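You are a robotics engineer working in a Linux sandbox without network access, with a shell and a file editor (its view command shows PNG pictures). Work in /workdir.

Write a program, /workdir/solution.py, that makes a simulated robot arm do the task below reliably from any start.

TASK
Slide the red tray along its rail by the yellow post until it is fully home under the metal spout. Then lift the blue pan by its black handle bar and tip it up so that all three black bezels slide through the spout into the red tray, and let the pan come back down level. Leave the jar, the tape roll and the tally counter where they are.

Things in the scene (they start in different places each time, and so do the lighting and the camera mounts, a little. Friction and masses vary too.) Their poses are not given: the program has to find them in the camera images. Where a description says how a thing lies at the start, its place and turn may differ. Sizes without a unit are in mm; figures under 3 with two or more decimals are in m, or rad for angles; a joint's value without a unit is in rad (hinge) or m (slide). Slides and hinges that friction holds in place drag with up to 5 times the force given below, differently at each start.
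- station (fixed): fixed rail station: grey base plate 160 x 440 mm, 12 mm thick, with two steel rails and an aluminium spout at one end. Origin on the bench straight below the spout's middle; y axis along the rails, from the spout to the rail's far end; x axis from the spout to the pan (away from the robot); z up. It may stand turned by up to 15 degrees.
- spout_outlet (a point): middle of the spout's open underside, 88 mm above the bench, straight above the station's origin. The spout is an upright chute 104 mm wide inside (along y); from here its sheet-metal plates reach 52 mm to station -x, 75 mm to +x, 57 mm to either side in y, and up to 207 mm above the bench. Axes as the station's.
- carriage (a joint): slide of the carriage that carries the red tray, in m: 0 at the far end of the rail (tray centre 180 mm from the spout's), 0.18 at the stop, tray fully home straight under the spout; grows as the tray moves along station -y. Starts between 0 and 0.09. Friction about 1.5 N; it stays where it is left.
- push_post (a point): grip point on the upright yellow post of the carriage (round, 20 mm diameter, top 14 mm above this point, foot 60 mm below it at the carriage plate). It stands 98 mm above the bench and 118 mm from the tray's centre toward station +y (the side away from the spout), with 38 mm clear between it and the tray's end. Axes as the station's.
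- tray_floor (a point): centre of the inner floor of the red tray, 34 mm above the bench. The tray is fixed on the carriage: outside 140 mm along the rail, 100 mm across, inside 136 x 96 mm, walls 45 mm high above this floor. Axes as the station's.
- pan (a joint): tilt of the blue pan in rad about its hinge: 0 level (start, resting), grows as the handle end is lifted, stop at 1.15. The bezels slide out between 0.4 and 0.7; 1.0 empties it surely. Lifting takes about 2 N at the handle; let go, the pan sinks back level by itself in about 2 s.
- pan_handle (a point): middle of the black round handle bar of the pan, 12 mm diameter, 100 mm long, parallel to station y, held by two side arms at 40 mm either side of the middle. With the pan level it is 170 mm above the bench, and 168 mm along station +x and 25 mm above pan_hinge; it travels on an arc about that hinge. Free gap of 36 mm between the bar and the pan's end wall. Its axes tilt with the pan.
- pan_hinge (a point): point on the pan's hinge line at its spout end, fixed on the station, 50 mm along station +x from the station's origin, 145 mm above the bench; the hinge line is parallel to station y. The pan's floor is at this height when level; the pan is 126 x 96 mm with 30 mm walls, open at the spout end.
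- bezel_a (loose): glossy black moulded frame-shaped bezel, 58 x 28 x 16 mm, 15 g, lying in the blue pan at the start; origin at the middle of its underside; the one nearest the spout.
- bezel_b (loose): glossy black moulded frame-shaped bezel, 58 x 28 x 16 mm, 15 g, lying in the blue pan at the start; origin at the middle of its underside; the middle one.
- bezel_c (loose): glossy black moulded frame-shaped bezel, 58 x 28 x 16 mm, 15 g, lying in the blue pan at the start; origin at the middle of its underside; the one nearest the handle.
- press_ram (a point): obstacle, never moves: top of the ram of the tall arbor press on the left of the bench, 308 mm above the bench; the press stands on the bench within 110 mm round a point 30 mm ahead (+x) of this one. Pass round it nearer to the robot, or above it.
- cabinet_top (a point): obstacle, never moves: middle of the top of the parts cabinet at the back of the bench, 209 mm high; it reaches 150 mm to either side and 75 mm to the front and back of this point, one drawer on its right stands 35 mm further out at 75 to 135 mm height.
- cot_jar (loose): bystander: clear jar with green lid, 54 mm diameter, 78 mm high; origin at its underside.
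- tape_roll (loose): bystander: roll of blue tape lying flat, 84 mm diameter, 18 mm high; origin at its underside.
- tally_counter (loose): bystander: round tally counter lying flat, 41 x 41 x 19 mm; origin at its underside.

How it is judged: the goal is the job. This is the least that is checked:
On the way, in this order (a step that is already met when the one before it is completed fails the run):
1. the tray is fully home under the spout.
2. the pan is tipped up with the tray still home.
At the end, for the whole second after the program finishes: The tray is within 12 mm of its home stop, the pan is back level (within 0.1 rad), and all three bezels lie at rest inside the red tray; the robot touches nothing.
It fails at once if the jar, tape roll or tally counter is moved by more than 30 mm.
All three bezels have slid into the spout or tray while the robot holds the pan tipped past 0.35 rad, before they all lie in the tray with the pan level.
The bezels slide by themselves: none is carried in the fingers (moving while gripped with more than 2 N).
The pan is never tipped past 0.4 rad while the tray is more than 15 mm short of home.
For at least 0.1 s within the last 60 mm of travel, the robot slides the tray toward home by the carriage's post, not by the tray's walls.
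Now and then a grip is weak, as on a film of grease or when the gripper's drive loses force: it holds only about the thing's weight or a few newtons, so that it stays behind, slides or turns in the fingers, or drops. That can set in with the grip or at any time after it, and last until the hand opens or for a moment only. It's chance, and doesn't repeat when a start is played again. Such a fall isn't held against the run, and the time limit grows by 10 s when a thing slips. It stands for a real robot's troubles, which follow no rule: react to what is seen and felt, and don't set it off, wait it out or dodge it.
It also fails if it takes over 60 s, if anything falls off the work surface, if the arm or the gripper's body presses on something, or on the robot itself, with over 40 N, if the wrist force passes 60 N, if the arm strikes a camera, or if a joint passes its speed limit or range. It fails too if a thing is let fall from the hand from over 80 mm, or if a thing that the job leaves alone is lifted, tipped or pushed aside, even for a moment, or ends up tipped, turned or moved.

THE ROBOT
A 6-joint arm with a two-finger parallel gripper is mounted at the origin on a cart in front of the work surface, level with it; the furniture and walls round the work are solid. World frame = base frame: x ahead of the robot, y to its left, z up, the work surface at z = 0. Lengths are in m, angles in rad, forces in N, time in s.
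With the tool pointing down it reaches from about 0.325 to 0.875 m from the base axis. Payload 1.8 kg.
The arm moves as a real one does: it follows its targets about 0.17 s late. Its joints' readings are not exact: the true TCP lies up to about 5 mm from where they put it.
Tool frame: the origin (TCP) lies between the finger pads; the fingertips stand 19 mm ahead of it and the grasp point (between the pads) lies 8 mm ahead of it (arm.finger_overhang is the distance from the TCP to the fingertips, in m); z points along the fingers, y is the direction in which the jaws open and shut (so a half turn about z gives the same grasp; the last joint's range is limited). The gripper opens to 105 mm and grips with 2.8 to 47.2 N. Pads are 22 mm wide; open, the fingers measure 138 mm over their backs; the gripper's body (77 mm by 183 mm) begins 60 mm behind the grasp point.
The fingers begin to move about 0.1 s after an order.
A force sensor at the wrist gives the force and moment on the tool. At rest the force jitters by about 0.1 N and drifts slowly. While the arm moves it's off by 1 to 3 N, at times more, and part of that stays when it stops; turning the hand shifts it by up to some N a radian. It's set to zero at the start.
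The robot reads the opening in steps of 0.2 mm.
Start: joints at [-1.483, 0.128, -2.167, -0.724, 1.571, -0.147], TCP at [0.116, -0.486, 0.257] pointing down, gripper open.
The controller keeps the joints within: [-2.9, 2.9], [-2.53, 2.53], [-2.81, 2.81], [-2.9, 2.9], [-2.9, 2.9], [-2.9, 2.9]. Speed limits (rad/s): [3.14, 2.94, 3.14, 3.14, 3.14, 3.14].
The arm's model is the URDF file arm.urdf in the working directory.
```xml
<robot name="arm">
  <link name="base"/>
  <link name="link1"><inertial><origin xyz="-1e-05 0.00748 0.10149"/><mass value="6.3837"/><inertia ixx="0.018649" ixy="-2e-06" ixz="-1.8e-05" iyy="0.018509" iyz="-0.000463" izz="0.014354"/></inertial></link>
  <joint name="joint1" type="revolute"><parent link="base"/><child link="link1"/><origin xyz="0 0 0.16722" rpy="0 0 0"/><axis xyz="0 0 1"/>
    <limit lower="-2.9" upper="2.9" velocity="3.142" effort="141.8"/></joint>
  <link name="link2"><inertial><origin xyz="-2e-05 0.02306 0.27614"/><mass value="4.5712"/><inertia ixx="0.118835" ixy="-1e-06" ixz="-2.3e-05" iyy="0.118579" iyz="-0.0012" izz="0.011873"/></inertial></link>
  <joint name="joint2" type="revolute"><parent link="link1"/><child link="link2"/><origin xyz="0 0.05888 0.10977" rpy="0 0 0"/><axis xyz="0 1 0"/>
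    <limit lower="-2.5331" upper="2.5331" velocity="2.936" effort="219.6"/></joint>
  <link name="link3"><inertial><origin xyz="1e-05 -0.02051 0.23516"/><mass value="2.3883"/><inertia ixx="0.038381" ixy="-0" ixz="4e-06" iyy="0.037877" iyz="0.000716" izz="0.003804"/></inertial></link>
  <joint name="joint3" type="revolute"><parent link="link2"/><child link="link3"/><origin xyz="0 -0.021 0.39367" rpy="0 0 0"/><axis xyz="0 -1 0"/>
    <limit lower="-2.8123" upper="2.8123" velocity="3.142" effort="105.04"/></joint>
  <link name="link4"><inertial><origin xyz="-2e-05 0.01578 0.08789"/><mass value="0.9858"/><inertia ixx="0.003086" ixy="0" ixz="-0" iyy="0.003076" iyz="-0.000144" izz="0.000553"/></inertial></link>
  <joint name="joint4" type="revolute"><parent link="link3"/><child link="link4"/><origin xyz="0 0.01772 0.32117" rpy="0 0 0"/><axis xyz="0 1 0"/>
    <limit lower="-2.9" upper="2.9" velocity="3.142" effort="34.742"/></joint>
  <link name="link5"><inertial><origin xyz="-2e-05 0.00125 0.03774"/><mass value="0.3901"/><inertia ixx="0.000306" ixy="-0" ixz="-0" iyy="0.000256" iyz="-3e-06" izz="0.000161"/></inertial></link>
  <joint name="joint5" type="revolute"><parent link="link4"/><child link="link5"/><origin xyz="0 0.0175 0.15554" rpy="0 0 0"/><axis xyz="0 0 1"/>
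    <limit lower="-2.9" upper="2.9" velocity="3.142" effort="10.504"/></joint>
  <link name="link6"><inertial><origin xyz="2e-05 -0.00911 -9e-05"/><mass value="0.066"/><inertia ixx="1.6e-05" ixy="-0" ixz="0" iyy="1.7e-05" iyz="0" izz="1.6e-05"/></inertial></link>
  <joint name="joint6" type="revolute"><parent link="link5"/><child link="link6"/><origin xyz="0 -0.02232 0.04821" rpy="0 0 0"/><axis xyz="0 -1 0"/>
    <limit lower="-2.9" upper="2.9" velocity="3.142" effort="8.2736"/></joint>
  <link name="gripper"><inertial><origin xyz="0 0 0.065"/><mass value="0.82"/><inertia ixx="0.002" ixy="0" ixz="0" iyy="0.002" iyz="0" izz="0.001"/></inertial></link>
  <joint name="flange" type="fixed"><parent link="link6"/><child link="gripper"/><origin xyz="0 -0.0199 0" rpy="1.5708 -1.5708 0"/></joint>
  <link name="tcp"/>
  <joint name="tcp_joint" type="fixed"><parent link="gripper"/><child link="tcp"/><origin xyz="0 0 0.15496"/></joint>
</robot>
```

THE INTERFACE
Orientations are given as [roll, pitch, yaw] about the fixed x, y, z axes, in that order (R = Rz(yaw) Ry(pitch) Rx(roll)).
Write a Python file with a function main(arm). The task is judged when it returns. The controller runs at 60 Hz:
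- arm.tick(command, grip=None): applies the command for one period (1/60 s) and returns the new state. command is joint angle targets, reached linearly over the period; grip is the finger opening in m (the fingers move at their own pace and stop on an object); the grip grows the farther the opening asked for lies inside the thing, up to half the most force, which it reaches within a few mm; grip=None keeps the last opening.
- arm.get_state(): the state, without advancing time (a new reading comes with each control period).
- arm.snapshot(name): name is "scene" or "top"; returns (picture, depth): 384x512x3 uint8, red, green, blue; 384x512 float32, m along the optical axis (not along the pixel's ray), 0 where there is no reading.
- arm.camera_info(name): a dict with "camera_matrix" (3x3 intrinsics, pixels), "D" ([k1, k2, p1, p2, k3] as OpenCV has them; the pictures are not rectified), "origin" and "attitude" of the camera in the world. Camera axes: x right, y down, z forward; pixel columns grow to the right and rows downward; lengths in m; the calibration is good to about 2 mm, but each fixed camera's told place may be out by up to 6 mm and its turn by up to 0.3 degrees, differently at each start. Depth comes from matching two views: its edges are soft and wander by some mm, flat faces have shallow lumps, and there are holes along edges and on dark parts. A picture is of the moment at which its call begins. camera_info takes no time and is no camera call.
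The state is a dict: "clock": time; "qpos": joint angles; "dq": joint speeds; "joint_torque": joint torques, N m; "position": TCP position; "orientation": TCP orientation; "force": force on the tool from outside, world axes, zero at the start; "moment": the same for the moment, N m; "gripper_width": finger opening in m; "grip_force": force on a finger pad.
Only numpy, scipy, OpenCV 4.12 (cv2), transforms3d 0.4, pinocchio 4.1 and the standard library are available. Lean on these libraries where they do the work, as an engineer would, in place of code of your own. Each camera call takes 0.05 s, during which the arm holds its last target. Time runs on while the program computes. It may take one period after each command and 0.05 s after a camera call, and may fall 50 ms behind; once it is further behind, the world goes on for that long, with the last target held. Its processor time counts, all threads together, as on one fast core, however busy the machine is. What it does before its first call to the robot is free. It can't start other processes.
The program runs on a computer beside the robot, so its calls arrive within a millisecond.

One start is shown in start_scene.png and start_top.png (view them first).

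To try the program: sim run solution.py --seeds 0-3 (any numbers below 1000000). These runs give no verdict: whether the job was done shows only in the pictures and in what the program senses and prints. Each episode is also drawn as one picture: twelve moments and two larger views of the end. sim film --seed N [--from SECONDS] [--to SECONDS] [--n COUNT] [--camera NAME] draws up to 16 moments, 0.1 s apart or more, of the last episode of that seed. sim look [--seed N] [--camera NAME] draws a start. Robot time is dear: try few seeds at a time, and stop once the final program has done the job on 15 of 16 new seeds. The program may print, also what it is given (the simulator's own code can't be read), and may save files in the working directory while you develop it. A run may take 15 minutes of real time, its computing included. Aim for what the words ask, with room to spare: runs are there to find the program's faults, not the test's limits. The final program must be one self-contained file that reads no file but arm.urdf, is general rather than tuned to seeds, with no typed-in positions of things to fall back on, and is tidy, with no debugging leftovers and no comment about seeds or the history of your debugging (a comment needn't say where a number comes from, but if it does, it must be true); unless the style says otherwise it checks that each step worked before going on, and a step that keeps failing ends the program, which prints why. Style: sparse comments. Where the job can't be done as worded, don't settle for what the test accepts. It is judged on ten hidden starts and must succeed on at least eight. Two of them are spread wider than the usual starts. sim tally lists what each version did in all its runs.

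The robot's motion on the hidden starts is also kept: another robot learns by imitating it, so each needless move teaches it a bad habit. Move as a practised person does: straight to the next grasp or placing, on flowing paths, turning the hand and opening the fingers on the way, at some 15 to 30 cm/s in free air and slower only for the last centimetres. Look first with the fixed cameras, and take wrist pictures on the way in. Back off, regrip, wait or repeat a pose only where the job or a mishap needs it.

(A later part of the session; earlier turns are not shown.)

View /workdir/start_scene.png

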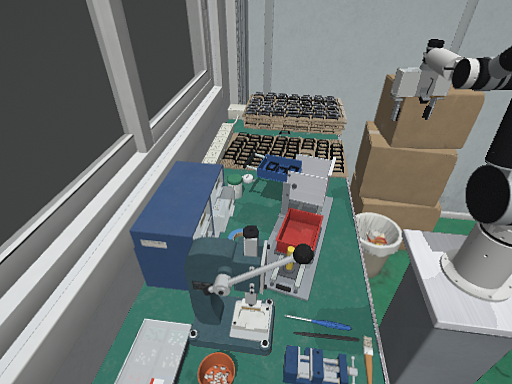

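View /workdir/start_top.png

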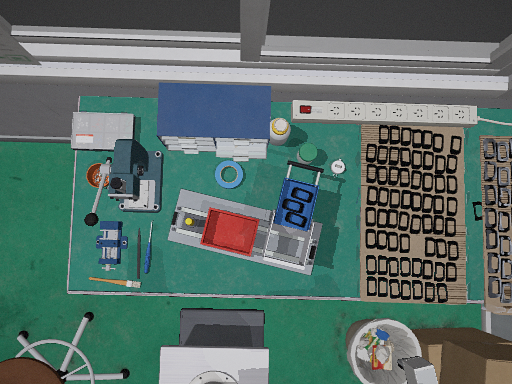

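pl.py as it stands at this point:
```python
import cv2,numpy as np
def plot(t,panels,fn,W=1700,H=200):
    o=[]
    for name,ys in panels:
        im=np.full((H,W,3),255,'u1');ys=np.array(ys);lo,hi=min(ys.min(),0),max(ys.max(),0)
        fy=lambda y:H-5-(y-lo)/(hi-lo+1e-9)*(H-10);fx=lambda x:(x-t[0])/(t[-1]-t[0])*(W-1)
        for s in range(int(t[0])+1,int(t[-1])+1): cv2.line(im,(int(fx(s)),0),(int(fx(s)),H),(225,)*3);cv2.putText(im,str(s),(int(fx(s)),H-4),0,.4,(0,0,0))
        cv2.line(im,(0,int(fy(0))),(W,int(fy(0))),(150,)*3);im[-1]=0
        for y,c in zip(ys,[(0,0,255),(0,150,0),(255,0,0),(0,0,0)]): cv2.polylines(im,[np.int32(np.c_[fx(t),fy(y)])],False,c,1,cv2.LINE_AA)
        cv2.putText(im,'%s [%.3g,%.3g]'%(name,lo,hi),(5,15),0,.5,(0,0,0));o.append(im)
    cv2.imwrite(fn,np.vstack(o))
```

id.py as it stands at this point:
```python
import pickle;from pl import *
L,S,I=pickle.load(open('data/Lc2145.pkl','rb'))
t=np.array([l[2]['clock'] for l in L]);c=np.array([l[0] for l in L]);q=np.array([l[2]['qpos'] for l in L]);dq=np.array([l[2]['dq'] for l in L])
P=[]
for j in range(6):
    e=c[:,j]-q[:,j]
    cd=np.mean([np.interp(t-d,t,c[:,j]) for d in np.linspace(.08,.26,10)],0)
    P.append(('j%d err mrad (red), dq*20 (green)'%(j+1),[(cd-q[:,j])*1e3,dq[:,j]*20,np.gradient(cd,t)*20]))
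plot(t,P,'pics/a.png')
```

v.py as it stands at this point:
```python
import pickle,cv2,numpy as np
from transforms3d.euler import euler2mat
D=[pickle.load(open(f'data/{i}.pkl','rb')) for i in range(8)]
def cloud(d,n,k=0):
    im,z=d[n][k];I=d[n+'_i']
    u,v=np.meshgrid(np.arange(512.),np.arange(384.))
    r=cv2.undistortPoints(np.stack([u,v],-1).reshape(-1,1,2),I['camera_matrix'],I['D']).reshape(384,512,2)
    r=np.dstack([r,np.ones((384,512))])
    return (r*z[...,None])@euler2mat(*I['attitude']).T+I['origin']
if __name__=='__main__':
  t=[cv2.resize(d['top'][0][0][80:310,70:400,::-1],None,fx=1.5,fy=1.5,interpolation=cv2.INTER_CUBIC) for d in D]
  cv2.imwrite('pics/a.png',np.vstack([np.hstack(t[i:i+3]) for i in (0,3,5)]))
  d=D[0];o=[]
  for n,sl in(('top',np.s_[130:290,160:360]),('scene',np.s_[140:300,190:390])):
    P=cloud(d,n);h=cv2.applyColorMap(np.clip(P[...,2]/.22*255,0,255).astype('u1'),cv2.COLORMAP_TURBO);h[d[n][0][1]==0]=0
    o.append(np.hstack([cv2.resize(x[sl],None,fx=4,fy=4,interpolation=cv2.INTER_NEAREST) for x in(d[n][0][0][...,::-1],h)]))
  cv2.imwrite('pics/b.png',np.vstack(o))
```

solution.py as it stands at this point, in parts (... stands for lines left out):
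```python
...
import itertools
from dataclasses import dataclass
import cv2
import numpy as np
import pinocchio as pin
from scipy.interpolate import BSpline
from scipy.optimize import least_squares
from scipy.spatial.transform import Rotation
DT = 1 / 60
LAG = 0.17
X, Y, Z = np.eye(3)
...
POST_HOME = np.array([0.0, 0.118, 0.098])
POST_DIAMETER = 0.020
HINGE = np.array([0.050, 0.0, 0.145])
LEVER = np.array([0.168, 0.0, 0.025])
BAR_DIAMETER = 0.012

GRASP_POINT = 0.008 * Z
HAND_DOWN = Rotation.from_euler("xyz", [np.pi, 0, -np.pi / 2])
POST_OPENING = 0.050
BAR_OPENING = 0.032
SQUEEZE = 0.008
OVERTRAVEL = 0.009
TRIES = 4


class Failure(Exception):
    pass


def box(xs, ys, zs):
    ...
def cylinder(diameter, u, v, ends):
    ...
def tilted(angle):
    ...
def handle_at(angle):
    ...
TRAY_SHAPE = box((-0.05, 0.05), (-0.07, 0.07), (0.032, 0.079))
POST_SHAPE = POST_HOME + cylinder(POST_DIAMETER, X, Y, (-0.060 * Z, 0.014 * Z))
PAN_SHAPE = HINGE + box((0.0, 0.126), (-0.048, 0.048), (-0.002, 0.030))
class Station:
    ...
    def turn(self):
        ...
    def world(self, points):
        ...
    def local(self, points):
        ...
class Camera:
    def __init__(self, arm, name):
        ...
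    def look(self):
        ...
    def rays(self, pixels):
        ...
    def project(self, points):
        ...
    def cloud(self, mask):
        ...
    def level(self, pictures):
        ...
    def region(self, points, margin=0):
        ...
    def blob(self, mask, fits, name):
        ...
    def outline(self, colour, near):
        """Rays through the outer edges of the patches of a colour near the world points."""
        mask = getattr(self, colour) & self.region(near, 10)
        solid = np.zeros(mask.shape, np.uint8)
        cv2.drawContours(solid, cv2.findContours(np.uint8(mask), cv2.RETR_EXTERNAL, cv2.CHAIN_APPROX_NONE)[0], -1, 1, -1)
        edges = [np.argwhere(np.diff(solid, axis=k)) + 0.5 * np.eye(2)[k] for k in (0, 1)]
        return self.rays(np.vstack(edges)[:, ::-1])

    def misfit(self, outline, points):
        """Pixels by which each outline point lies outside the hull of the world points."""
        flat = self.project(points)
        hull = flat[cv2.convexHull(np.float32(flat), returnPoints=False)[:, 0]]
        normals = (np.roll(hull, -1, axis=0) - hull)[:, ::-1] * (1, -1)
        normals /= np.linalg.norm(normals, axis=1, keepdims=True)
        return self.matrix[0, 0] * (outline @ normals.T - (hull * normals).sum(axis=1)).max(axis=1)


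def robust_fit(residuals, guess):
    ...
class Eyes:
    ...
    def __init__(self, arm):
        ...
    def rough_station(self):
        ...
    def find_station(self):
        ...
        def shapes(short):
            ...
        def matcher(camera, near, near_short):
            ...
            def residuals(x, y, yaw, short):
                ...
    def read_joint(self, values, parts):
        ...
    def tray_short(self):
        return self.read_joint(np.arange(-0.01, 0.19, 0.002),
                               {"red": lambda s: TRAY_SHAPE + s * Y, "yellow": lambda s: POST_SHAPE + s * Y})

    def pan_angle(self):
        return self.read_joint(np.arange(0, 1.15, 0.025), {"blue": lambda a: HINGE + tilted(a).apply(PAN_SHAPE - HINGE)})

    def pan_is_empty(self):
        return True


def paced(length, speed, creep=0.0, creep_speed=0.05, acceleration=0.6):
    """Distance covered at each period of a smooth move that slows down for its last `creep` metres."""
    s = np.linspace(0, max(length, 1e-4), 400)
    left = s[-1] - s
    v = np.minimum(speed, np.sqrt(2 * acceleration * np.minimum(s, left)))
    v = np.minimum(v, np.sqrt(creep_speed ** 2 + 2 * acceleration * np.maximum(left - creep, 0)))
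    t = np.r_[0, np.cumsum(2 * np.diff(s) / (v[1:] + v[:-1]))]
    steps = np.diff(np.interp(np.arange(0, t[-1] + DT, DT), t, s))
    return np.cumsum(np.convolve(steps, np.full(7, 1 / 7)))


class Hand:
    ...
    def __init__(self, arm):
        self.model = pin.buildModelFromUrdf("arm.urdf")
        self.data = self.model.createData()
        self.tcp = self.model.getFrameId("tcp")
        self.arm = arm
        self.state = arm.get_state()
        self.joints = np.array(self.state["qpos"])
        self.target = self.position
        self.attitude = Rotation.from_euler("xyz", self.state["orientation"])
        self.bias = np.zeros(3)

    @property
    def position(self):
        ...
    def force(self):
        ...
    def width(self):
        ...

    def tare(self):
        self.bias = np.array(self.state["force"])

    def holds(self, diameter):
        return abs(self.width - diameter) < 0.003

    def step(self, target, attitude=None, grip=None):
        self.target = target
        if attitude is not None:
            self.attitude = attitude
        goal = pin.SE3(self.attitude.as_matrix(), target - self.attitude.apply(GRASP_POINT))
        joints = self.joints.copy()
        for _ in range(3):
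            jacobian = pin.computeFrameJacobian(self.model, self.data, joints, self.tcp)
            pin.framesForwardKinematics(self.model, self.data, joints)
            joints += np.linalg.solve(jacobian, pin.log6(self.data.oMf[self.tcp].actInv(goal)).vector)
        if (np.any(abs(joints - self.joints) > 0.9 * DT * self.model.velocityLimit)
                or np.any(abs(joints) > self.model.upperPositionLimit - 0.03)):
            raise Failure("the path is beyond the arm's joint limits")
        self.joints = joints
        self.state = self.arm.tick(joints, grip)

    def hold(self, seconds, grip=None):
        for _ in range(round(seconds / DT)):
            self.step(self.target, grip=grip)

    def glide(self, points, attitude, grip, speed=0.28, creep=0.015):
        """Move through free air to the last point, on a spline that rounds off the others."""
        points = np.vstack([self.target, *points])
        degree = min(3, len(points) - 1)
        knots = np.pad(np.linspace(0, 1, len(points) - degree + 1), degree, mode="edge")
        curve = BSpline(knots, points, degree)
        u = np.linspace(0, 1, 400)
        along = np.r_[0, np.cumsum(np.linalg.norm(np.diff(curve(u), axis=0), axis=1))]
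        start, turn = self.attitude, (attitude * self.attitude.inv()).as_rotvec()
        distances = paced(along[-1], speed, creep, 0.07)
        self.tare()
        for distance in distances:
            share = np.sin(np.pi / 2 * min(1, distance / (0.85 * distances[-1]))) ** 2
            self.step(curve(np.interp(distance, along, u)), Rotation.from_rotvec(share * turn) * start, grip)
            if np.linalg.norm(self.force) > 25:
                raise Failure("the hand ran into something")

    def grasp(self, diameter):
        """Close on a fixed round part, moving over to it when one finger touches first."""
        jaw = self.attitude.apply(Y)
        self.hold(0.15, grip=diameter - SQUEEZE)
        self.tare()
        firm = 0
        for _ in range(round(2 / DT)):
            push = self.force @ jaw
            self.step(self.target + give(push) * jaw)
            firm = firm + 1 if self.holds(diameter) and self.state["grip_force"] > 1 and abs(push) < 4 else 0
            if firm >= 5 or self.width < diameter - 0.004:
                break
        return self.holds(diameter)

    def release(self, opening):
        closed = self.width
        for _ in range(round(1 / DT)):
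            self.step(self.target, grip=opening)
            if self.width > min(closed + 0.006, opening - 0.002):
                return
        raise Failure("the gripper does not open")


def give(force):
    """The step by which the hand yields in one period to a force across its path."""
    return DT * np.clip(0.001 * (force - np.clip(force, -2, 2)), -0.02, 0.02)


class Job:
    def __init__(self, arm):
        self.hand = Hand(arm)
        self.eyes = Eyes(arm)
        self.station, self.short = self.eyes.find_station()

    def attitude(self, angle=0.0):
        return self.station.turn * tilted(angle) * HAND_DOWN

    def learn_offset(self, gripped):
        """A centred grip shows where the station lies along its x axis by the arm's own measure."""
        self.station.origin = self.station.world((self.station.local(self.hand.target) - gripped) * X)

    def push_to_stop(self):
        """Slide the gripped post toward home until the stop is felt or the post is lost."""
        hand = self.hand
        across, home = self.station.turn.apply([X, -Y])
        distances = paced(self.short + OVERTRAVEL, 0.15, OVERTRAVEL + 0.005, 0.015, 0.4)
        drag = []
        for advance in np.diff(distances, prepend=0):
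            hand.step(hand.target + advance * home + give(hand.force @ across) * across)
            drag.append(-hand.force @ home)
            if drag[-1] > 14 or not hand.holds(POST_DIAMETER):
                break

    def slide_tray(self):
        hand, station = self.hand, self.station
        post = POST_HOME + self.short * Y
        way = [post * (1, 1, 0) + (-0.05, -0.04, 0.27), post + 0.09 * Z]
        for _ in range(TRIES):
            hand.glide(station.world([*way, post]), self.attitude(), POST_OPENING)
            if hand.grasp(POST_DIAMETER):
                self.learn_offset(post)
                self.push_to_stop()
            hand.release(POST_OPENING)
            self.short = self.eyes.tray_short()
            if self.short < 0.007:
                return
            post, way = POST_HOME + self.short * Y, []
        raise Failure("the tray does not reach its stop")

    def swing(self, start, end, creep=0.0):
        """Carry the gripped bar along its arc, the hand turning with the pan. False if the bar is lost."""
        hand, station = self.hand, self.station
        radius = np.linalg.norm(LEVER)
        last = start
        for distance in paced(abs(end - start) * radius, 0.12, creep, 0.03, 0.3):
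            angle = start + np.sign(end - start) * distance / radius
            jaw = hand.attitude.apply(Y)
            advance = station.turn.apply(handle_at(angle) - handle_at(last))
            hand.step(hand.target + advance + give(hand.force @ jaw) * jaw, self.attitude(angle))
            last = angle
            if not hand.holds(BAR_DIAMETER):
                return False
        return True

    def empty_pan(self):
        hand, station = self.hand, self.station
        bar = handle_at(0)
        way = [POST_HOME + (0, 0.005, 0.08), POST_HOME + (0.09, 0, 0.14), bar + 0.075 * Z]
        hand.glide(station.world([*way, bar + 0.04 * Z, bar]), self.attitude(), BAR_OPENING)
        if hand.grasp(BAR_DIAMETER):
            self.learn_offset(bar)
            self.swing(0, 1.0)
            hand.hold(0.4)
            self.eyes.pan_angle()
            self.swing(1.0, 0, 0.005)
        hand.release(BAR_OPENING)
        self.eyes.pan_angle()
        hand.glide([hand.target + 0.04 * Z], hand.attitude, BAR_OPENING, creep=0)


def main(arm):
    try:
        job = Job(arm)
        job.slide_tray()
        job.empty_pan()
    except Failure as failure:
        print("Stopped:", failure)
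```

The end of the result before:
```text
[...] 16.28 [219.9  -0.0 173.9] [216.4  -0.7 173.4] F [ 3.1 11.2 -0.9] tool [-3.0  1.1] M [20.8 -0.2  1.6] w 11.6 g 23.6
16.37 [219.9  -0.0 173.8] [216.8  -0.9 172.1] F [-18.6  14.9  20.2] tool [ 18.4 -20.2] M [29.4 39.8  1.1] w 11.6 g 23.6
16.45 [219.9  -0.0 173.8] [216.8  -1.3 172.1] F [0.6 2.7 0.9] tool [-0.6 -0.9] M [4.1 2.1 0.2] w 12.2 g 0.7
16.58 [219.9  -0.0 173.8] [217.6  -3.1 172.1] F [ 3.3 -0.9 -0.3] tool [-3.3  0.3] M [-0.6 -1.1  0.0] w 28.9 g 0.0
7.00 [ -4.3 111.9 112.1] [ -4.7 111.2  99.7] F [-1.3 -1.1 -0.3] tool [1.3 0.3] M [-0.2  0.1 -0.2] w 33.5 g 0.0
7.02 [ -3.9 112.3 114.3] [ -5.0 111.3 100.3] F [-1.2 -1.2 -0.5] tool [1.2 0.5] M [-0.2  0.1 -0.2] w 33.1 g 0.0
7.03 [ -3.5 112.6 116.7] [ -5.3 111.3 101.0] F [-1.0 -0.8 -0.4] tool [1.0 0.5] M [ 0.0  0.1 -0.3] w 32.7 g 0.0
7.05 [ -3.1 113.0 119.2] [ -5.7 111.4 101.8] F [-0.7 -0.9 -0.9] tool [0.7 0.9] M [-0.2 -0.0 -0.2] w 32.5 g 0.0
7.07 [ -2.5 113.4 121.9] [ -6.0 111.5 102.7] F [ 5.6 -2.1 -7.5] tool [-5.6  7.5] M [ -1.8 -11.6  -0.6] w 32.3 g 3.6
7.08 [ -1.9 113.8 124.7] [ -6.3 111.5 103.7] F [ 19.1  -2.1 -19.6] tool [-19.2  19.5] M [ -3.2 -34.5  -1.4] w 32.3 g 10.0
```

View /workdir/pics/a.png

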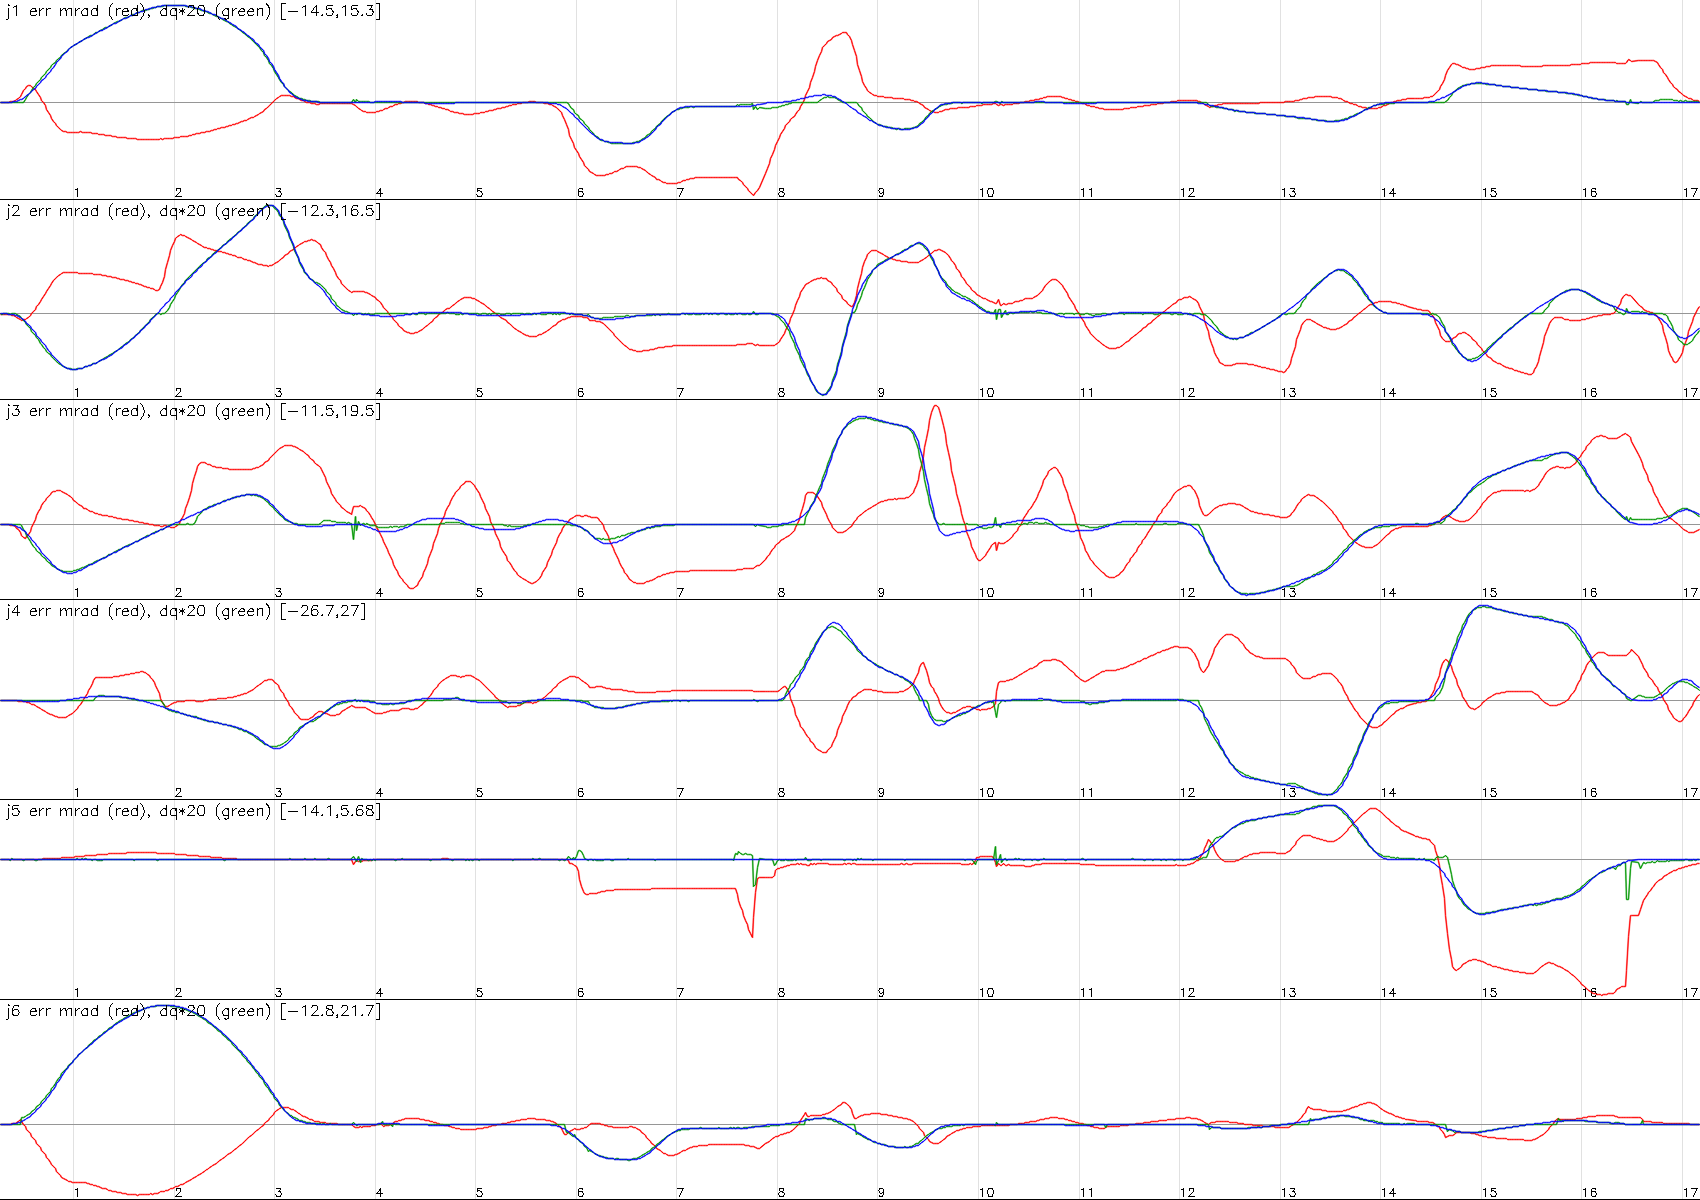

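```bash
cd /workdir; cat > id.py <<'E'
import pickle,sys,pinocchio as pin;from pl import *
from scipy.signal import savgol_filter
np.set_printoptions(precision=3,suppress=True,linewidth=200)
L,S,I=pickle.load(open('data/L%s.pkl'%sys.argv[1],'rb'))
t=np.array([l[2]['clock'] for l in L]);c=np.array([l[0] for l in L]);g=lambda k:np.array([l[2][k] for l in L]);q=g('qpos');dq=g('dq');tau=g('joint_torque');F=g('force');M=g('moment')
m=pin.buildModelFromUrdf('arm.urdf');d=m.createData()
ddq=savgol_filter(dq,7,2,deriv=1,delta=1/60,axis=0)
r=tau-np.array([pin.rnea(m,d,*x).copy() for x in zip(q,dq,ddq)])
P=[]
for j in range(6):
    P.append(('j%d tau-rnea, dq'%(j+1),[r[:,j],dq[:,j]*abs(r[:,j]).max()/abs(dq[:,j]).max()]))
    k=t<3.7;best=[]
    for D in np.arange(0,.2,.01):
      for Ti in (.1,.15,.2,.3,.4,.5,.7,1,2):
        e=np.interp(t-D,t,c[:,j])-q[:,j]
        def hp(x):
            y=np.zeros(len(x));s=0
            for i,v in enumerate(x): y[i]=v-s;s+=y[i]/60/Ti
            return y
        A=np.c_[dq[k,j],ddq[k,j],hp(np.tanh(dq[k,j]/.01)),hp(dq[k,j])]
        x=np.linalg.lstsq(A,e[k],rcond=None)[0];best.append(((A@x-e[k]).std()*1e3,D,Ti,*(x*1e3)))
    print(j+1,np.array(min(best)))
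plot(t,P,'pics/a.png')
E
python id.py 0638e; python id.py c2145
```

View /workdir/pics/a.png

```text
1 [  0.482   0.16    0.2     4.034  -1.07    4.07  -14.192]
2 [ 2.596  0.09   0.3   86.653  1.255  7.503 -6.772]
3 [  2.876   0.13    0.15   51.665   4.201   4.025 -71.247]
4 [  2.661   0.14    2.     42.36   -2.897   6.711 -35.51 ]
5 [    0.198     0.        2.     4071.911     2.978   -23.461 -1759.438]
6 [  0.267   0.17    0.1   -10.34    0.114   2.842 -54.788]
1 [  0.618   0.18    0.2   -16.792  -0.275   3.213 -16.055]
2 [ 2.842  0.11   0.4   68.225  0.247  6.631 -9.059]
3 [  3.301   0.14    0.15   40.848   3.593   3.797 -68.117]
4 [ 2.959  0.11   2.    50.295 -3.583  5.503 -1.286]
5 [   0.219    0.19     0.3   -748.19    -5.366   -1.621  885.057]
6 [  0.299   0.17    0.1   -10.573  -0.172   2.446 -51.112]
```

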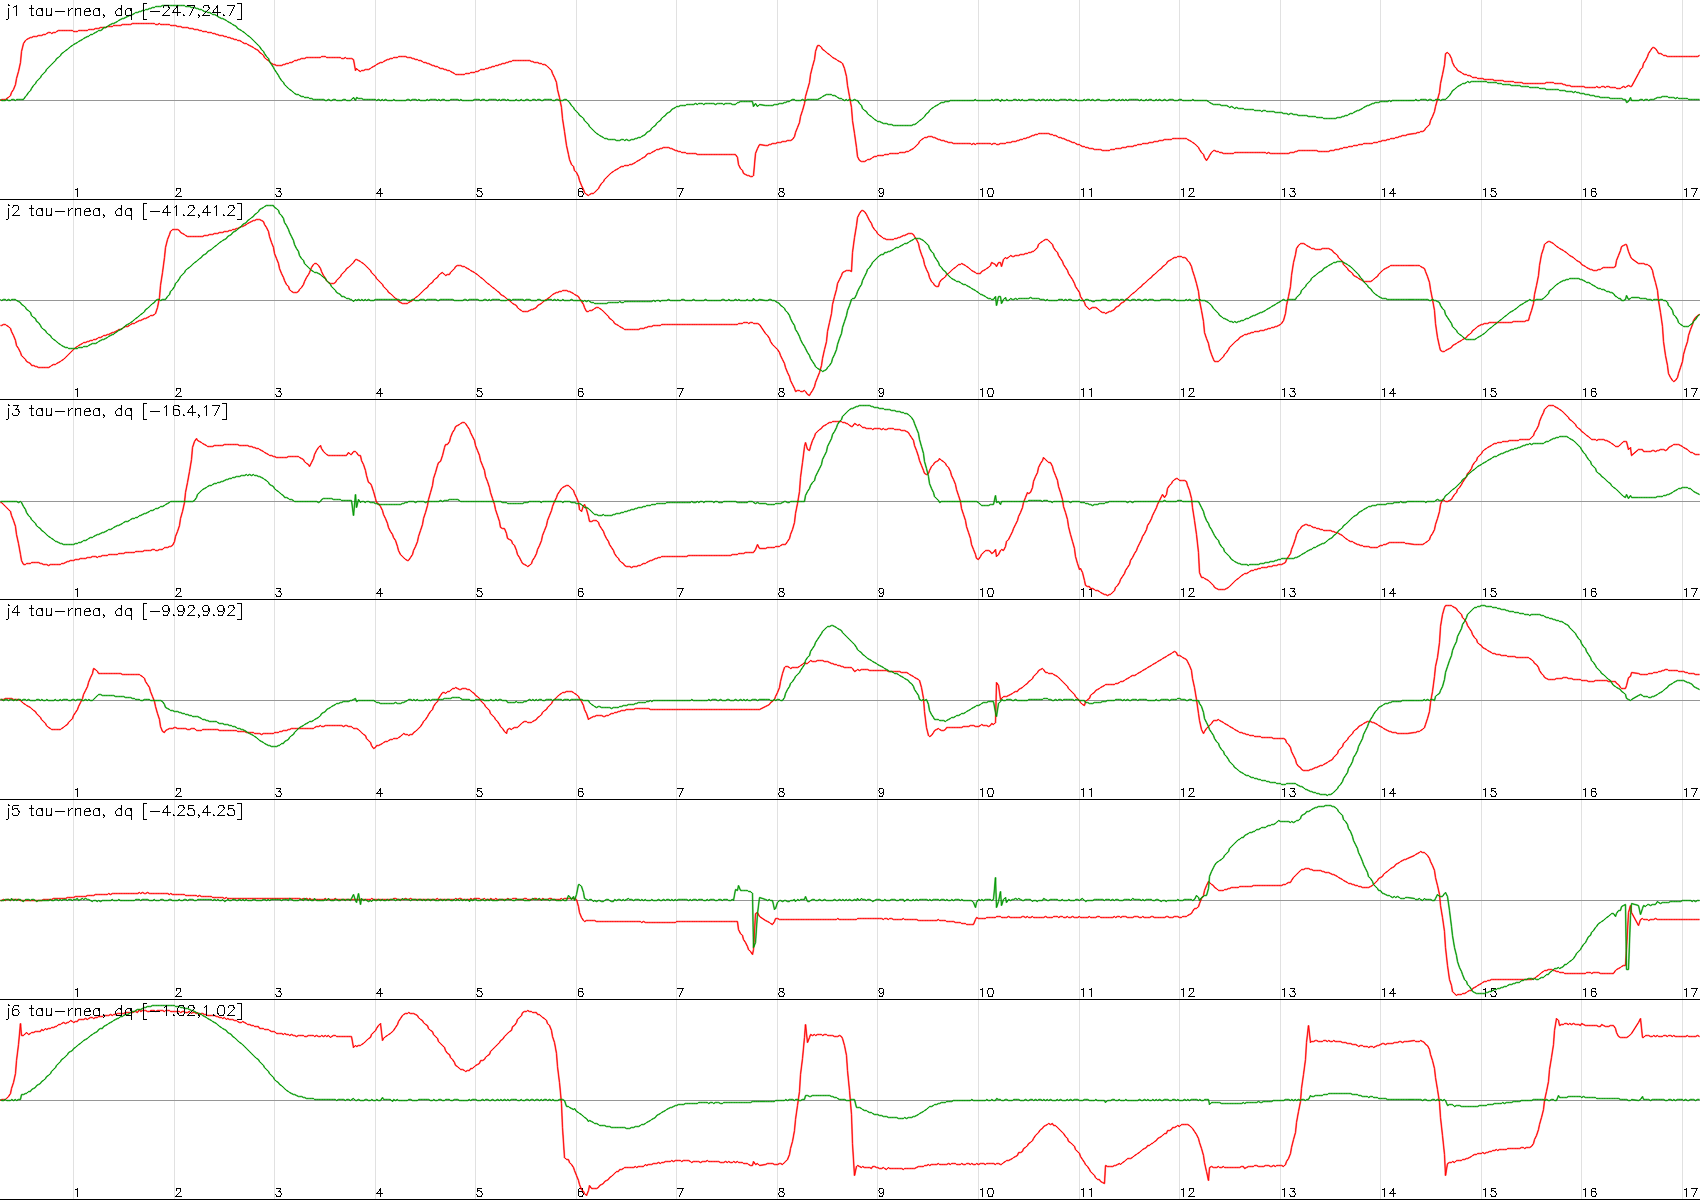

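```bash
cd /workdir; cat > id2.py <<'E'
exec(open('id.py').read().split('P=[]')[0])
r=tau-np.array([pin.computeGeneralizedGravity(m,d,x).copy() for x in q])
for j in range(6):
    best=[];k=(t>4)&(t<7.5)|(t>10.3)&(t<16.3)
    df=lambda x:(x[8:]-x[:-8])[k[8:]&k[:-8]]
    for D in np.arange(0,.2,.01):
        e=np.mean([np.interp(t-D+u,t,c[:,j]) for u in(-.04,0,.04)],0)-q[:,j]
        A=np.c_[df(e),df(dq[:,j]),df(ddq[:,j])];x=np.linalg.lstsq(A,df(r[:,j]),rcond=None)[0];best.append(((A@x-df(r[:,j])).std()/df(r[:,j]).std(),D,*x))
    f=(abs(dq[:,j])>.02)&((t<3.6)|(t>8)&(t<10)|(j==4))
    x=np.linalg.lstsq(np.c_[np.sign(dq[f,j]),dq[f,j],ddq[f,j],np.ones(f.sum())],r[f,j],rcond=None)[0]
    print(j+1,np.array(min(best)),x,x[0]/min(best)[2]*1e3)
o=[cv2.resize(r[0][110:270,220:370,::-1],None,fx=3,fy=3,interpolation=cv2.INTER_CUBIC) for tt,n,r in S[5:] if n=='scene']
cv2.imwrite('pics/b.png',np.hstack(o))
E
python id2.py c2145
```

View /workdir/pics/b.png

```text
1 [   0.118    0.07  1925.888 -168.136    1.187] [11.502 10.159  4.26   0.018] 5.972331484332182
2 [   0.125    0.07  2788.027 -236.546    2.62 ] [15.375 15.9   11.331  0.189] 5.514786902102508
3 [   0.206    0.1   1265.225  -71.174    3.159] [ 8.486  5.091  1.647 -0.174] 6.707328592925963
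4 [  0.264   0.1   311.184 -15.977   1.056] [ 2.795  0.942  0.128 -0.006] 8.982933201985597
5 [  0.367   0.11  224.378  -6.809   0.636] [ 0.839  5.954  0.491 -1.33 ] 3.7376684893679464
6 [  0.445   0.13  190.279  -3.313   0.647] [ 0.683  0.254  0.012 -0.   ] 3.5879127928030594
```

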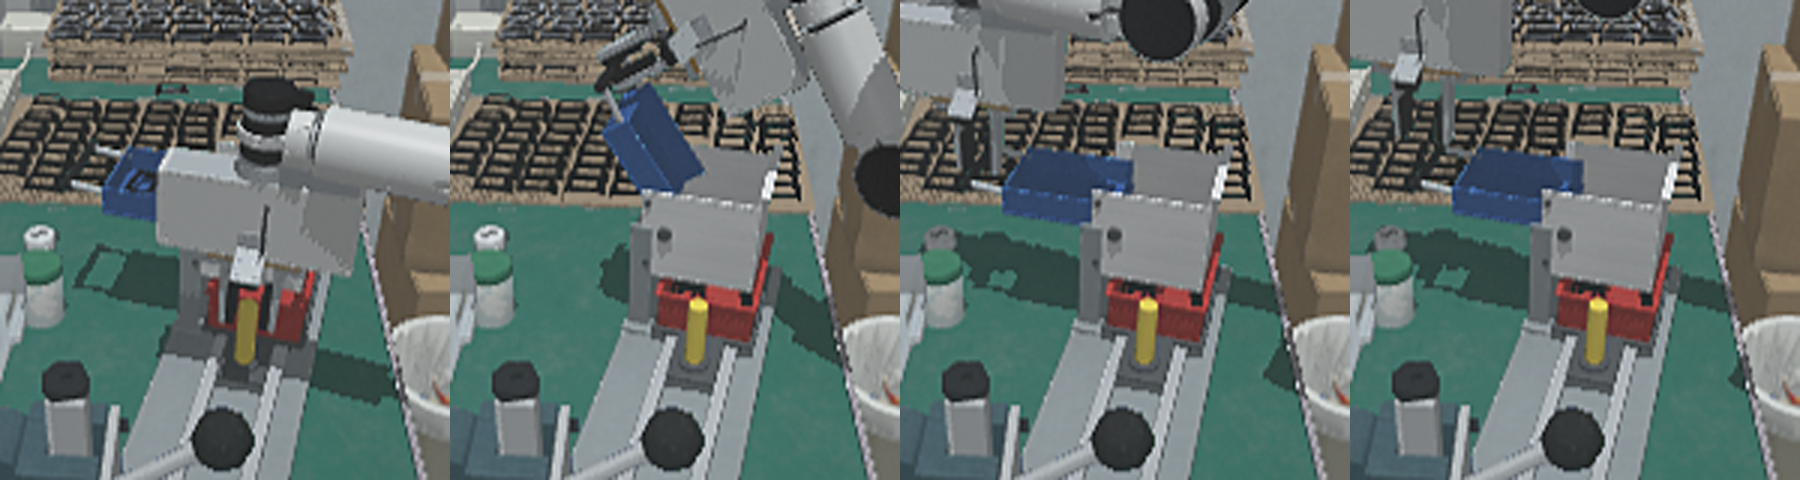

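```bash
cd /workdir; python - <<'E'
s=open('solution.py').read()
s=s[:s.index('    def pan_is_empty')]+'''    def pan_is_empty(self, angle):
        self.scene.look()
        inside = HINGE + tilted(angle).apply(box((0.008, 0.114), (-0.036, 0.036), (0.004, 0.016)))
        return self.scene.black_pixels(self.views[self.scene].world(inside), self.scene.blue) < 8

    def tray_has_bezels(self):
        self.top.look()
        return self.top.black_pixels(self.views[self.top].world(TRAY_SHAPE * (0.9, 0.9, 1)), self.top.red) > 40


'''+s[s.index('def paced'):s.index('    def step(')]+'''    def step(self, target, attitude=None, grip=None):
        self.target = target
        if attitude is not None:
            self.attitude = attitude
        goal = pin.SE3(self.attitude.as_matrix(), target - self.attitude.apply(GRASP_POINT))
        joints = self.joints.copy()
        for _ in range(3):
            jacobian = pin.computeFrameJacobian(self.model, self.data, joints, self.tcp)
            pin.framesForwardKinematics(self.model, self.data, joints)
            joints += np.linalg.solve(jacobian, pin.log6(self.data.oMf[self.tcp].actInv(goal)).vector)
        change = joints - self.joints
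        if (np.any(abs(change) > 0.9 * DT * self.model.velocityLimit)
                or np.any(abs(joints) > self.model.upperPositionLimit - 0.03)):
            raise Failure("the path is beyond the arm's joint limits")
        self.joints = joints
        self.lead = np.clip(self.lead + 2 * change, -FRICTION_LEAD, FRICTION_LEAD)
        self.state = self.arm.tick(joints + self.lead, grip)

    def hold(self, seconds):
        for _ in range(round(seconds / DT)):
            self.step(self.target)

    def glide(self, points, attitude, opening=None, creep=0.015):
        """Move through free air to the last point, on a spline that rounds off the others."""
        points = np.vstack([self.target, *points])
        degree = min(3, len(points) - 1)
        knots = np.pad(np.linspace(0, 1, len(points) - degree + 1), degree, mode="edge")
        curve = BSpline(knots, points, degree)
        u = np.linspace(0, 1, 400)
        along = np.r_[0, np.cumsum(np.linalg.norm(np.diff(curve(u), axis=0), axis=1))]
        start, turn = self.attitude, (attitude * self.attitude.inv()).as_rotvec()
        distances = paced(along[-1], 0.28, 0.6, creep, 0.07)
        self.tare()
        for distance in distances:
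            done = distance / distances[-1]
            turned = Rotation.from_rotvec(np.sin(np.pi / 2 * min(1, done / 0.9)) ** 2 * turn)
            self.step(curve(np.interp(distance, along, u)), turned * start, opening if done > 0.4 else None)
            if np.linalg.norm(self.force) > 20:
                raise Failure("the hand ran into something")

    def follow(self, poses, yielding):
        """Track poses with a guided part in the hand, giving way to force along the yielding tool axes."""
        offset = np.zeros(3)
        for target, attitude in poses:
            force = self.attitude.apply(self.force, inverse=True) * yielding
            offset += DT * ADMITTANCE * (force - np.clip(force, -2, 2))
            self.step(target + attitude.apply(offset), attitude)
            if np.linalg.norm(self.force) > 45:
                raise Failure("the gripped part is jammed")
            yield

    def grasp(self, diameter):
        """Close on a part that cannot move sideways; if one finger touches first, centre the hand on it."""
        jaw = self.attitude.apply(Y)
        opening, touched = self.width - 0.004, False
        while opening > diameter - SQUEEZE:
            opening -= CLOSING_SPEED * DT
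            self.step(self.target, grip=opening)
            if touched:
                continue
            if self.state["grip_force"] < 0.3:
                self.tare()
            touched = self.state["grip_force"] > 1
            gap = self.width - diameter
            if touched and gap > 0.0005:
                shift = (self.position - self.target) @ jaw + np.sign(self.force @ jaw) * gap / 2
                openings = np.arange(self.width, diameter, -CLOSING_SPEED * DT)
                for opening in openings:
                    self.step(self.target + shift / len(openings) * jaw, grip=opening)
        self.hold(0.1)
        return self.holds(diameter)

    def release(self, opening):
        for _ in range(round(1.5 / DT)):
            self.step(self.target, grip=opening)
            if self.width > opening - 0.012:
                return
        raise Failure("the gripper does not open")


class Job:
    def __init__(self, arm):
        self.hand = Hand(arm)
        self.eyes = Eyes(arm)
        self.station, self.short = self.eyes.find_station()

    def attitude(self, angle=0.0):
        return self.station.turn * tilted(angle) * HAND_DOWN

    def take(self, way, point, opening, diameter):
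        """Go to a part and grip it. The centred grip corrects the station's place along its x axis."""
        hand, station = self.hand, self.station
        hand.glide(station.world([*way, point]), self.attitude(), opening)
        if not hand.grasp(diameter):
            return False
        station.origin = station.world((station.local(hand.position) - point) * X)
        return True

    def push_to_stop(self):
        """Slide the gripped post toward home. True if the stop is felt."""
        hand = self.hand
        start, home = hand.target, self.station.turn.apply(-Y)
        distances = paced(self.short + OVERTRAVEL, 0.15, 0.35, OVERTRAVEL + 0.004, 0.018)
        drag = []
        for _ in hand.follow(((start + d * home, hand.attitude) for d in distances), Y + Z):
            drag.append(-hand.force @ home)
            near = (hand.position - start) @ home > self.short - 0.012
            if drag[-1] > 25 or near and drag[-1] > max(np.median(drag[-40:]) + 5, 9):
                return True
            if not hand.holds(POST_DIAMETER):
                break
        return False

    def slide_tray(self):
        post = POST_HOME + self.short * Y
        way = [post + (-0.05, -0.04, 0.17), post + 0.09 * Z]
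        for _ in range(TRIES):
            gripped = self.take(way, post, POST_OPENING, POST_DIAMETER)
            stopped = gripped and self.push_to_stop()
            self.hand.release(POST_OPENING)
            before, self.short = self.short, self.eyes.tray_short()
            if self.short < (0.009 if stopped else 0.003):
                return
            if not gripped and abs(self.short - before) > 0.005:
                # The pads' edges squeezed the post out, toward the side on which it really stood.
                self.station.origin = self.station.world(0.008 * np.sign(self.short - before) * Y)
            print(f"The tray is {1000 * self.short:.0f} mm short of home.")
            post, way = POST_HOME + self.short * Y, []
        raise Failure("the tray does not reach its stop")

    def swing(self, start, end):
        """Carry the gripped bar along its arc, the hand turning with the pan. False if the bar is lost."""
        hand, station = self.hand, self.station
        radius = np.linalg.norm(LEVER)
        angles = start + np.sign(end - start) * paced(abs(end - start) * radius, 0.12, 0.3) / radius
        offset = hand.attitude.apply(hand.target - station.world(handle_at(start)), inverse=True)
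        poses = ((station.world(handle_at(a)) + self.attitude(a).apply(offset), self.attitude(a)) for a in angles)
        for _ in hand.follow(poses, X + Y):
            if not hand.holds(BAR_DIAMETER):
                return False
        hand.hold(LAG)
        return hand.holds(BAR_DIAMETER)

    def pour(self):
        """Tip the gripped pan and lower it; once more, and farther, if a bezel stays in it."""
        for start, top in ((0.0, 1.02), (LET_GO_ANGLE, 1.08)):
            if not (self.swing(start, top) and self.swing(top, LET_GO_ANGLE)):
                print("The handle slipped out of the fingers.")
                return
            if self.eyes.pan_is_empty(LET_GO_ANGLE):
                return

    def await_level_pan(self):
        for _ in range(40):
            if self.eyes.pan_angle() < 0.06:
                return
            self.hand.hold(0.07)
        raise Failure("the pan does not come back level")

    def empty_pan(self):
        bar = handle_at(0)
        way = [POST_HOME + (0, 0.005, 0.08), POST_HOME + (0.09, 0.005, 0.14), bar + 0.075 * Z, bar + 0.04 * Z]
        for _ in range(TRIES):
            if self.take(way, bar, BAR_OPENING, BAR_DIAMETER):
                self.pour()
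            self.hand.release(BAR_OPENING)
            self.await_level_pan()
            if self.eyes.pan_is_empty(0):
                return
            if self.eyes.tray_short() > 0.011:
                raise Failure("the tray has left its stop")
            way = [bar + 0.6 * (self.hand.target[2] - bar[2]) * Z]
        raise Failure("bezels stay in the pan")

    def withdraw(self):
        """Lift off the bar and to the side, which opens the top camera's view down the spout."""
        height = max(self.hand.target[2], handle_at(0)[2] + 0.06)
        above = np.r_[self.hand.target[:2], height]
        self.hand.glide([above, above + self.station.turn.apply(-0.13 * Y)], self.hand.attitude, creep=0)
        self.hand.hold(LAG)
        if not self.eyes.tray_has_bezels():
            raise Failure("the pan is empty, but no bezels are seen in the tray")


def main(arm):
    try:
        job = Job(arm)
        job.slide_tray()
        job.empty_pan()
        job.withdraw()
        print("Done: the tray is home with bezels in it, and the pan is empty and level.")
    except Failure as failure:
        print("Stopped:", failure)
        state = arm.get_state()
        arm.tick(state["qpos"], max(state["gripper_width"], BAR_OPENING))
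'''
s=s.replace("def paced(length, speed, creep=0.0, creep_speed=0.05, acceleration=0.6)","def paced(length, speed, acceleration, creep=0.0, creep_speed=0.0)")
s=s.replace("        self.bias = np.zeros(3)\n","        self.bias = np.zeros(3)\n        self.lead = np.zeros(6)\n")
s=s.replace("POST_OPENING = 0.050","POST_OPENING = 0.046").replace("SQUEEZE = 0.008\nOVERTRAVEL = 0.009\n","""CLOSING_SPEED = 0.03
SQUEEZE = 0.006
OVERTRAVEL = 0.013
LET_GO_ANGLE = 0.05
ADMITTANCE = 0.0003  # m/s per N
FRICTION_LEAD = np.array([4.5, 4.2, 5.0, 6.0, 3.0, 2.7]) / 1000  # how far a target must lead its joint to move it
""")
s=s.replace('''    def misfit(''','''    def black_pixels(self, points, background):
        region = self.region(points)
        if not np.any(region & background):
            raise Failure(f"the {self.name} camera's view of the bezels is blocked")
        return np.sum(region & (self.value < 0.5 * np.percentile(self.value[region & background], 30)))

    def misfit(''')
open('solution.py','w').write(s)
w=open('wrap.txt').read()
w=w.replace("(Hand,'glide grasp')","(Camera,'black_pixels'),(Hand,'glide grasp release')").replace("swing learn_offset","swing take").replace("n=='learn_offset'","n=='take'").replace(" pan_is_empty","")
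open('wrap.txt','w').write(w)
E
cat > clr.py <<'E'
from solution import *
import solution as so
np.set_printoptions(precision=2,suppress=True)
m=pin.buildModelFromUrdf('arm.urdf');d=m.createData()
class A:
    def __init__(s): s.q=np.array([-1.483,.128,-2.167,-.724,1.571,-.147]);s.g=.105;s.L=[];s.dia=.02
    def get_state(s):
        pin.framesForwardKinematics(m,d,s.q);M=d.oMf[m.getFrameId('tcp')];s.M=M.copy()
        return dict(qpos=s.q,position=M.translation.copy(),orientation=Rotation.from_matrix(M.rotation).as_euler('xyz'),force=np.zeros(3),gripper_width=max(s.g,s.dia),grip_force=0)
    def tick(s,q,g=None):
        s.q=q;s.g=g or s.g;r=s.get_state();s.L.append((q,s.M,r['gripper_width'],d.oMi[4].translation.copy()));return r
def dist(P,lo,hi): return np.linalg.norm(np.maximum(0,np.maximum(np.array(lo)-P,P-np.array(hi))),axis=-1).min()
l=np.linspace
for o,yaw,short in itertools.product([(.39,-.25),(.39,-.15),(.48,-.25),(.48,-.15)],(-27,-12,15),(.09,.18)):
    a=A();j=Job.__new__(Job);j.hand=Hand(a);j.station=st=Station(np.r_[o,0],np.radians(yaw));j.short=short
    class E: tray_short=lambda s:0;pan_angle=lambda s:0;pan_is_empty=lambda s,a:True;tray_has_bezels=lambda s:True
    j.eyes=E();j.slide_tray();n=len(a.L);a.dia=.012;j.empty_pan();j.withdraw()
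    q=np.array([x[0] for x in a.L]);c=[]
    for _,M,w,_ in a.L:
        pts=np.vstack([box(l(-.0385,.0385,5),l(-.0915,.0915,15),l(-.052,-.15,4)),box((-.011,.011),(-w/2-.017,w/2+.017),l(-.05,.019,6))])
        c.append(dist(st.local(pts@M.rotation.T+M.translation),(-.052,-.057,0),(.075,.057,.207))*1e3)
    print(o,yaw,short,'spout: approach %.0f transfer %.0f swing %.0f'%(min(c[:200]),min(c[n:n+130]),min(c[n+130:])),'j4 %.0f'%(1e3*dist(st.local(np.array([x[3] for x in a.L])),(-.052,-.057,0),(.075,.057,.207))),abs(q).max(0),abs(np.diff(q,axis=0)).max()*60)
E
python clr.py; cat solution.py wrap.txt > dbg.py; sim run dbg.py --seeds 0-2
```

```text
(0.39, -0.25) -27 0.09 spout: approach 16 transfer 7 swing 47 j4 116 [1.48 0.77 2.46 2.54 1.83 1.76] 1.378348145473005
(0.39, -0.25) -27 0.18 spout: approach 26 transfer 7 swing 47 j4 116 [1.48 0.77 2.48 2.54 1.83 1.93] 1.3766248735549347
(0.39, -0.25) -12 0.09 spout: approach 14 transfer 7 swing 47 j4 119 [1.48 0.74 2.54 2.47 2.07 1.51] 1.338457125910164
(0.39, -0.25) -12 0.18 spout: approach 24 transfer 7 swing 47 j4 119 [1.48 0.74 2.56 2.47 2.07 1.71] 1.3389981683080876
seed 0: ran (16.9 s)
  peaks (forces smoothed over 0.04 s; joint_speed as a share of its limit): {'wrist_N': 38.86, 'joint_speed': 0.41}
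  printed:
    0.25 find_station (Station(origin=array([ 0.44189401, -0.2060529 ,  0.        ]), yaw=np.float64(-0.2224298959442708)), np.float64(0.125306807908393)) w 105.3 Fmax 0.0 
    3.48 glide None w 46.0 Fmax 5.0 
    4.68 grasp True w 19.6 Fmax 41.5 
    4.68 take True w 19.6 Fmax 41.5 [ 439.5 -205.5    0. ]
    6.33 push_to_stop True w 19.6 Fmax 41.5 
    6.55 release None w 34.2 Fmax 17.6 
    6.60 tray_short -0.002 w 41.6 Fmax 0.0 
    8.67 glide None w 32.1 Fmax 5.1 
    9.67 grasp True w 11.6 Fmax 17.4 
    9.67 take True w 11.6 Fmax 17.4 [ 440.4 -205.7    0. ]
    11.78 swing True w 11.6 Fmax 14.1 
    13.83 swing True w 11.6 Fmax 15.1 
    13.88 black_pixels 0 w 11.6 Fmax 0.0 
    14.07 release None w 20.7 Fmax 9.0 
    14.12 pan_angle 0.0 w 27.6 Fmax 0.0 
    14.17 black_pixels 0 w 30.6 Fmax 0.0 
    15.28 glide None w 32.1 Fmax 4.2 
    15.50 black_pixels 215 w 32.1 Fmax 0.0 
    Done: the tray is home with bezels in it, and the pan is empty and level.
    data/Lc2145.pkl
seed 1: ran (17.52 s)
  peaks (forces smoothed over 0.04 s; joint_speed as a share of its limit): {'wrist_N': 44.04, 'joint_speed': 0.41}
  printed:
    0.25 find_station (Station(origin=array([ 0.45945675, -0.17881589,  0.        ]), yaw=np.float64(-0.11445451525173657)), np.float64(0.1679347649482184)) w 105.3 Fmax 0.0 
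    3.68 glide None w 46.0 Fmax 3.9 
    4.88 grasp True w 19.6 Fmax 46.5 
    4.88 take True w 19.6 Fmax 46.5 [ 459.6 -178.8    0. ]
    6.95 push_to_stop True w 19.4 Fmax 39.6 
    7.17 release None w 34.2 Fmax 22.5 
    7.22 tray_short 0.002 w 41.6 Fmax 0.0 
    9.28 glide None w 32.1 Fmax 3.9 
    10.28 grasp True w 11.6 Fmax 23.1 
    10.28 take True w 11.6 Fmax 23.1 [ 459.8 -178.9    0. ]
    12.40 swing True w 11.6 Fmax 18.9 
    14.45 swing True w 11.6 Fmax 12.3 
    14.50 black_pixels 1 w 11.6 Fmax 0.0 
    14.68 release None w 20.7 Fmax 3.5 
    14.73 pan_angle 0.0 w 27.6 Fmax 0.0 
    14.78 black_pixels 1 w 30.6 Fmax 0.0 
    15.90 glide None w 32.1 Fmax 3.3 
    16.12 black_pixels 224 w 32.1 Fmax 0.0 
    Done: the tray is home with bezels in it, and the pan is empty and level.
    data/L0638e.pkl
seed 2: ran (16.37 s)
  peaks (forces smoothed over 0.04 s; joint_speed as a share of its limit): {'wrist_N': 43.98, 'joint_speed': 0.42}
  printed:
    0.25 find_station (Station(origin=array([ 0.42272555, -0.22629883,  0.        ]), yaw=np.float64(-0.3307097578582506)), np.float64(0.09573579330504496)) w 105.3 Fmax 0.0 
    3.33 glide None w 46.0 Fmax 3.7 
    4.53 grasp True w 19.6 Fmax 43.8 
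    4.53 take True w 19.6 Fmax 43.8 [ 421.1 -225.7    0. ]
    5.80 push_to_stop True w 19.4 Fmax 43.8 
    6.02 release None w 34.2 Fmax 17.1 
    6.07 tray_short 0.002 w 41.6 Fmax 0.0 
    8.13 glide None w 32.1 Fmax 4.0 
    9.13 grasp True w 11.6 Fmax 15.3 
    9.13 take True w 11.6 Fmax 15.3 [ 422.1 -226.1    0. ]
    11.25 swing True w 11.6 Fmax 8.4 
    13.30 swing True w 11.6 Fmax 13.3 
    13.35 black_pixels 0 w 11.6 Fmax 0.0 
    13.53 release None w 20.7 Fmax 10.5 
    13.58 pan_angle 0.0 w 27.6 Fmax 0.0 
    13.63 black_pixels 0 w 30.6 Fmax 0.0 
    14.75 glide None w 32.1 Fmax 2.8 
    14.97 black_pixels 193 w 32.1 Fmax 0.0 
    Done: the tray is home with bezels in it, and the pan is empty and level.
    data/Lb5ddb.pkl
seed 0 drawn, picture: /workdir/pics/film_13_0.png
seed 1 drawn, picture: /workdir/pics/film_13_1.png
seed 2 drawn, picture: /workdir/pics/film_13_2.png
3 run
Traceback (most recent call last):
  File "/workdir/clr.py", line 17, in <module>
    j.eyes=E();j.slide_tray();n=len(a.L);a.dia=.012;j.empty_pan();j.withdraw()
               ~~~~~~~~~~~~^^
  File "/workdir/solution.py", line 408, in slide_tray
    gripped = self.take(way, post, POST_OPENING, POST_DIAMETER)
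  File "/workdir/solution.py", line 383, in take
    hand.glide(station.world([*way, point]), self.attitude(), opening)
    ~~~~~~~~~~^^^^^^^^^^^^^^^^^^^^^^^^^^^^^^^^^^^^^^^^^^^^^^^^^^^^^^^^
  File "/workdir/solution.py", line 327, in glide
    self.step(curve(np.interp(distance, along, u)), turned * start, opening if done > 0.4 else None)
    ~~~~~~~~~^^^^^^^^^^^^^^^^^^^^^^^^^^^^^^^^^^^^^^^^^^^^^^^^^^^^^^^^^^^^^^^^^^^^^^^^^^^^^^^^^^^^^^^
  File "/workdir/solution.py", line 304, in step
    raise Failure("the path is beyond the arm's joint limits")
solution.Failure: the path is beyond the arm's joint limits
```

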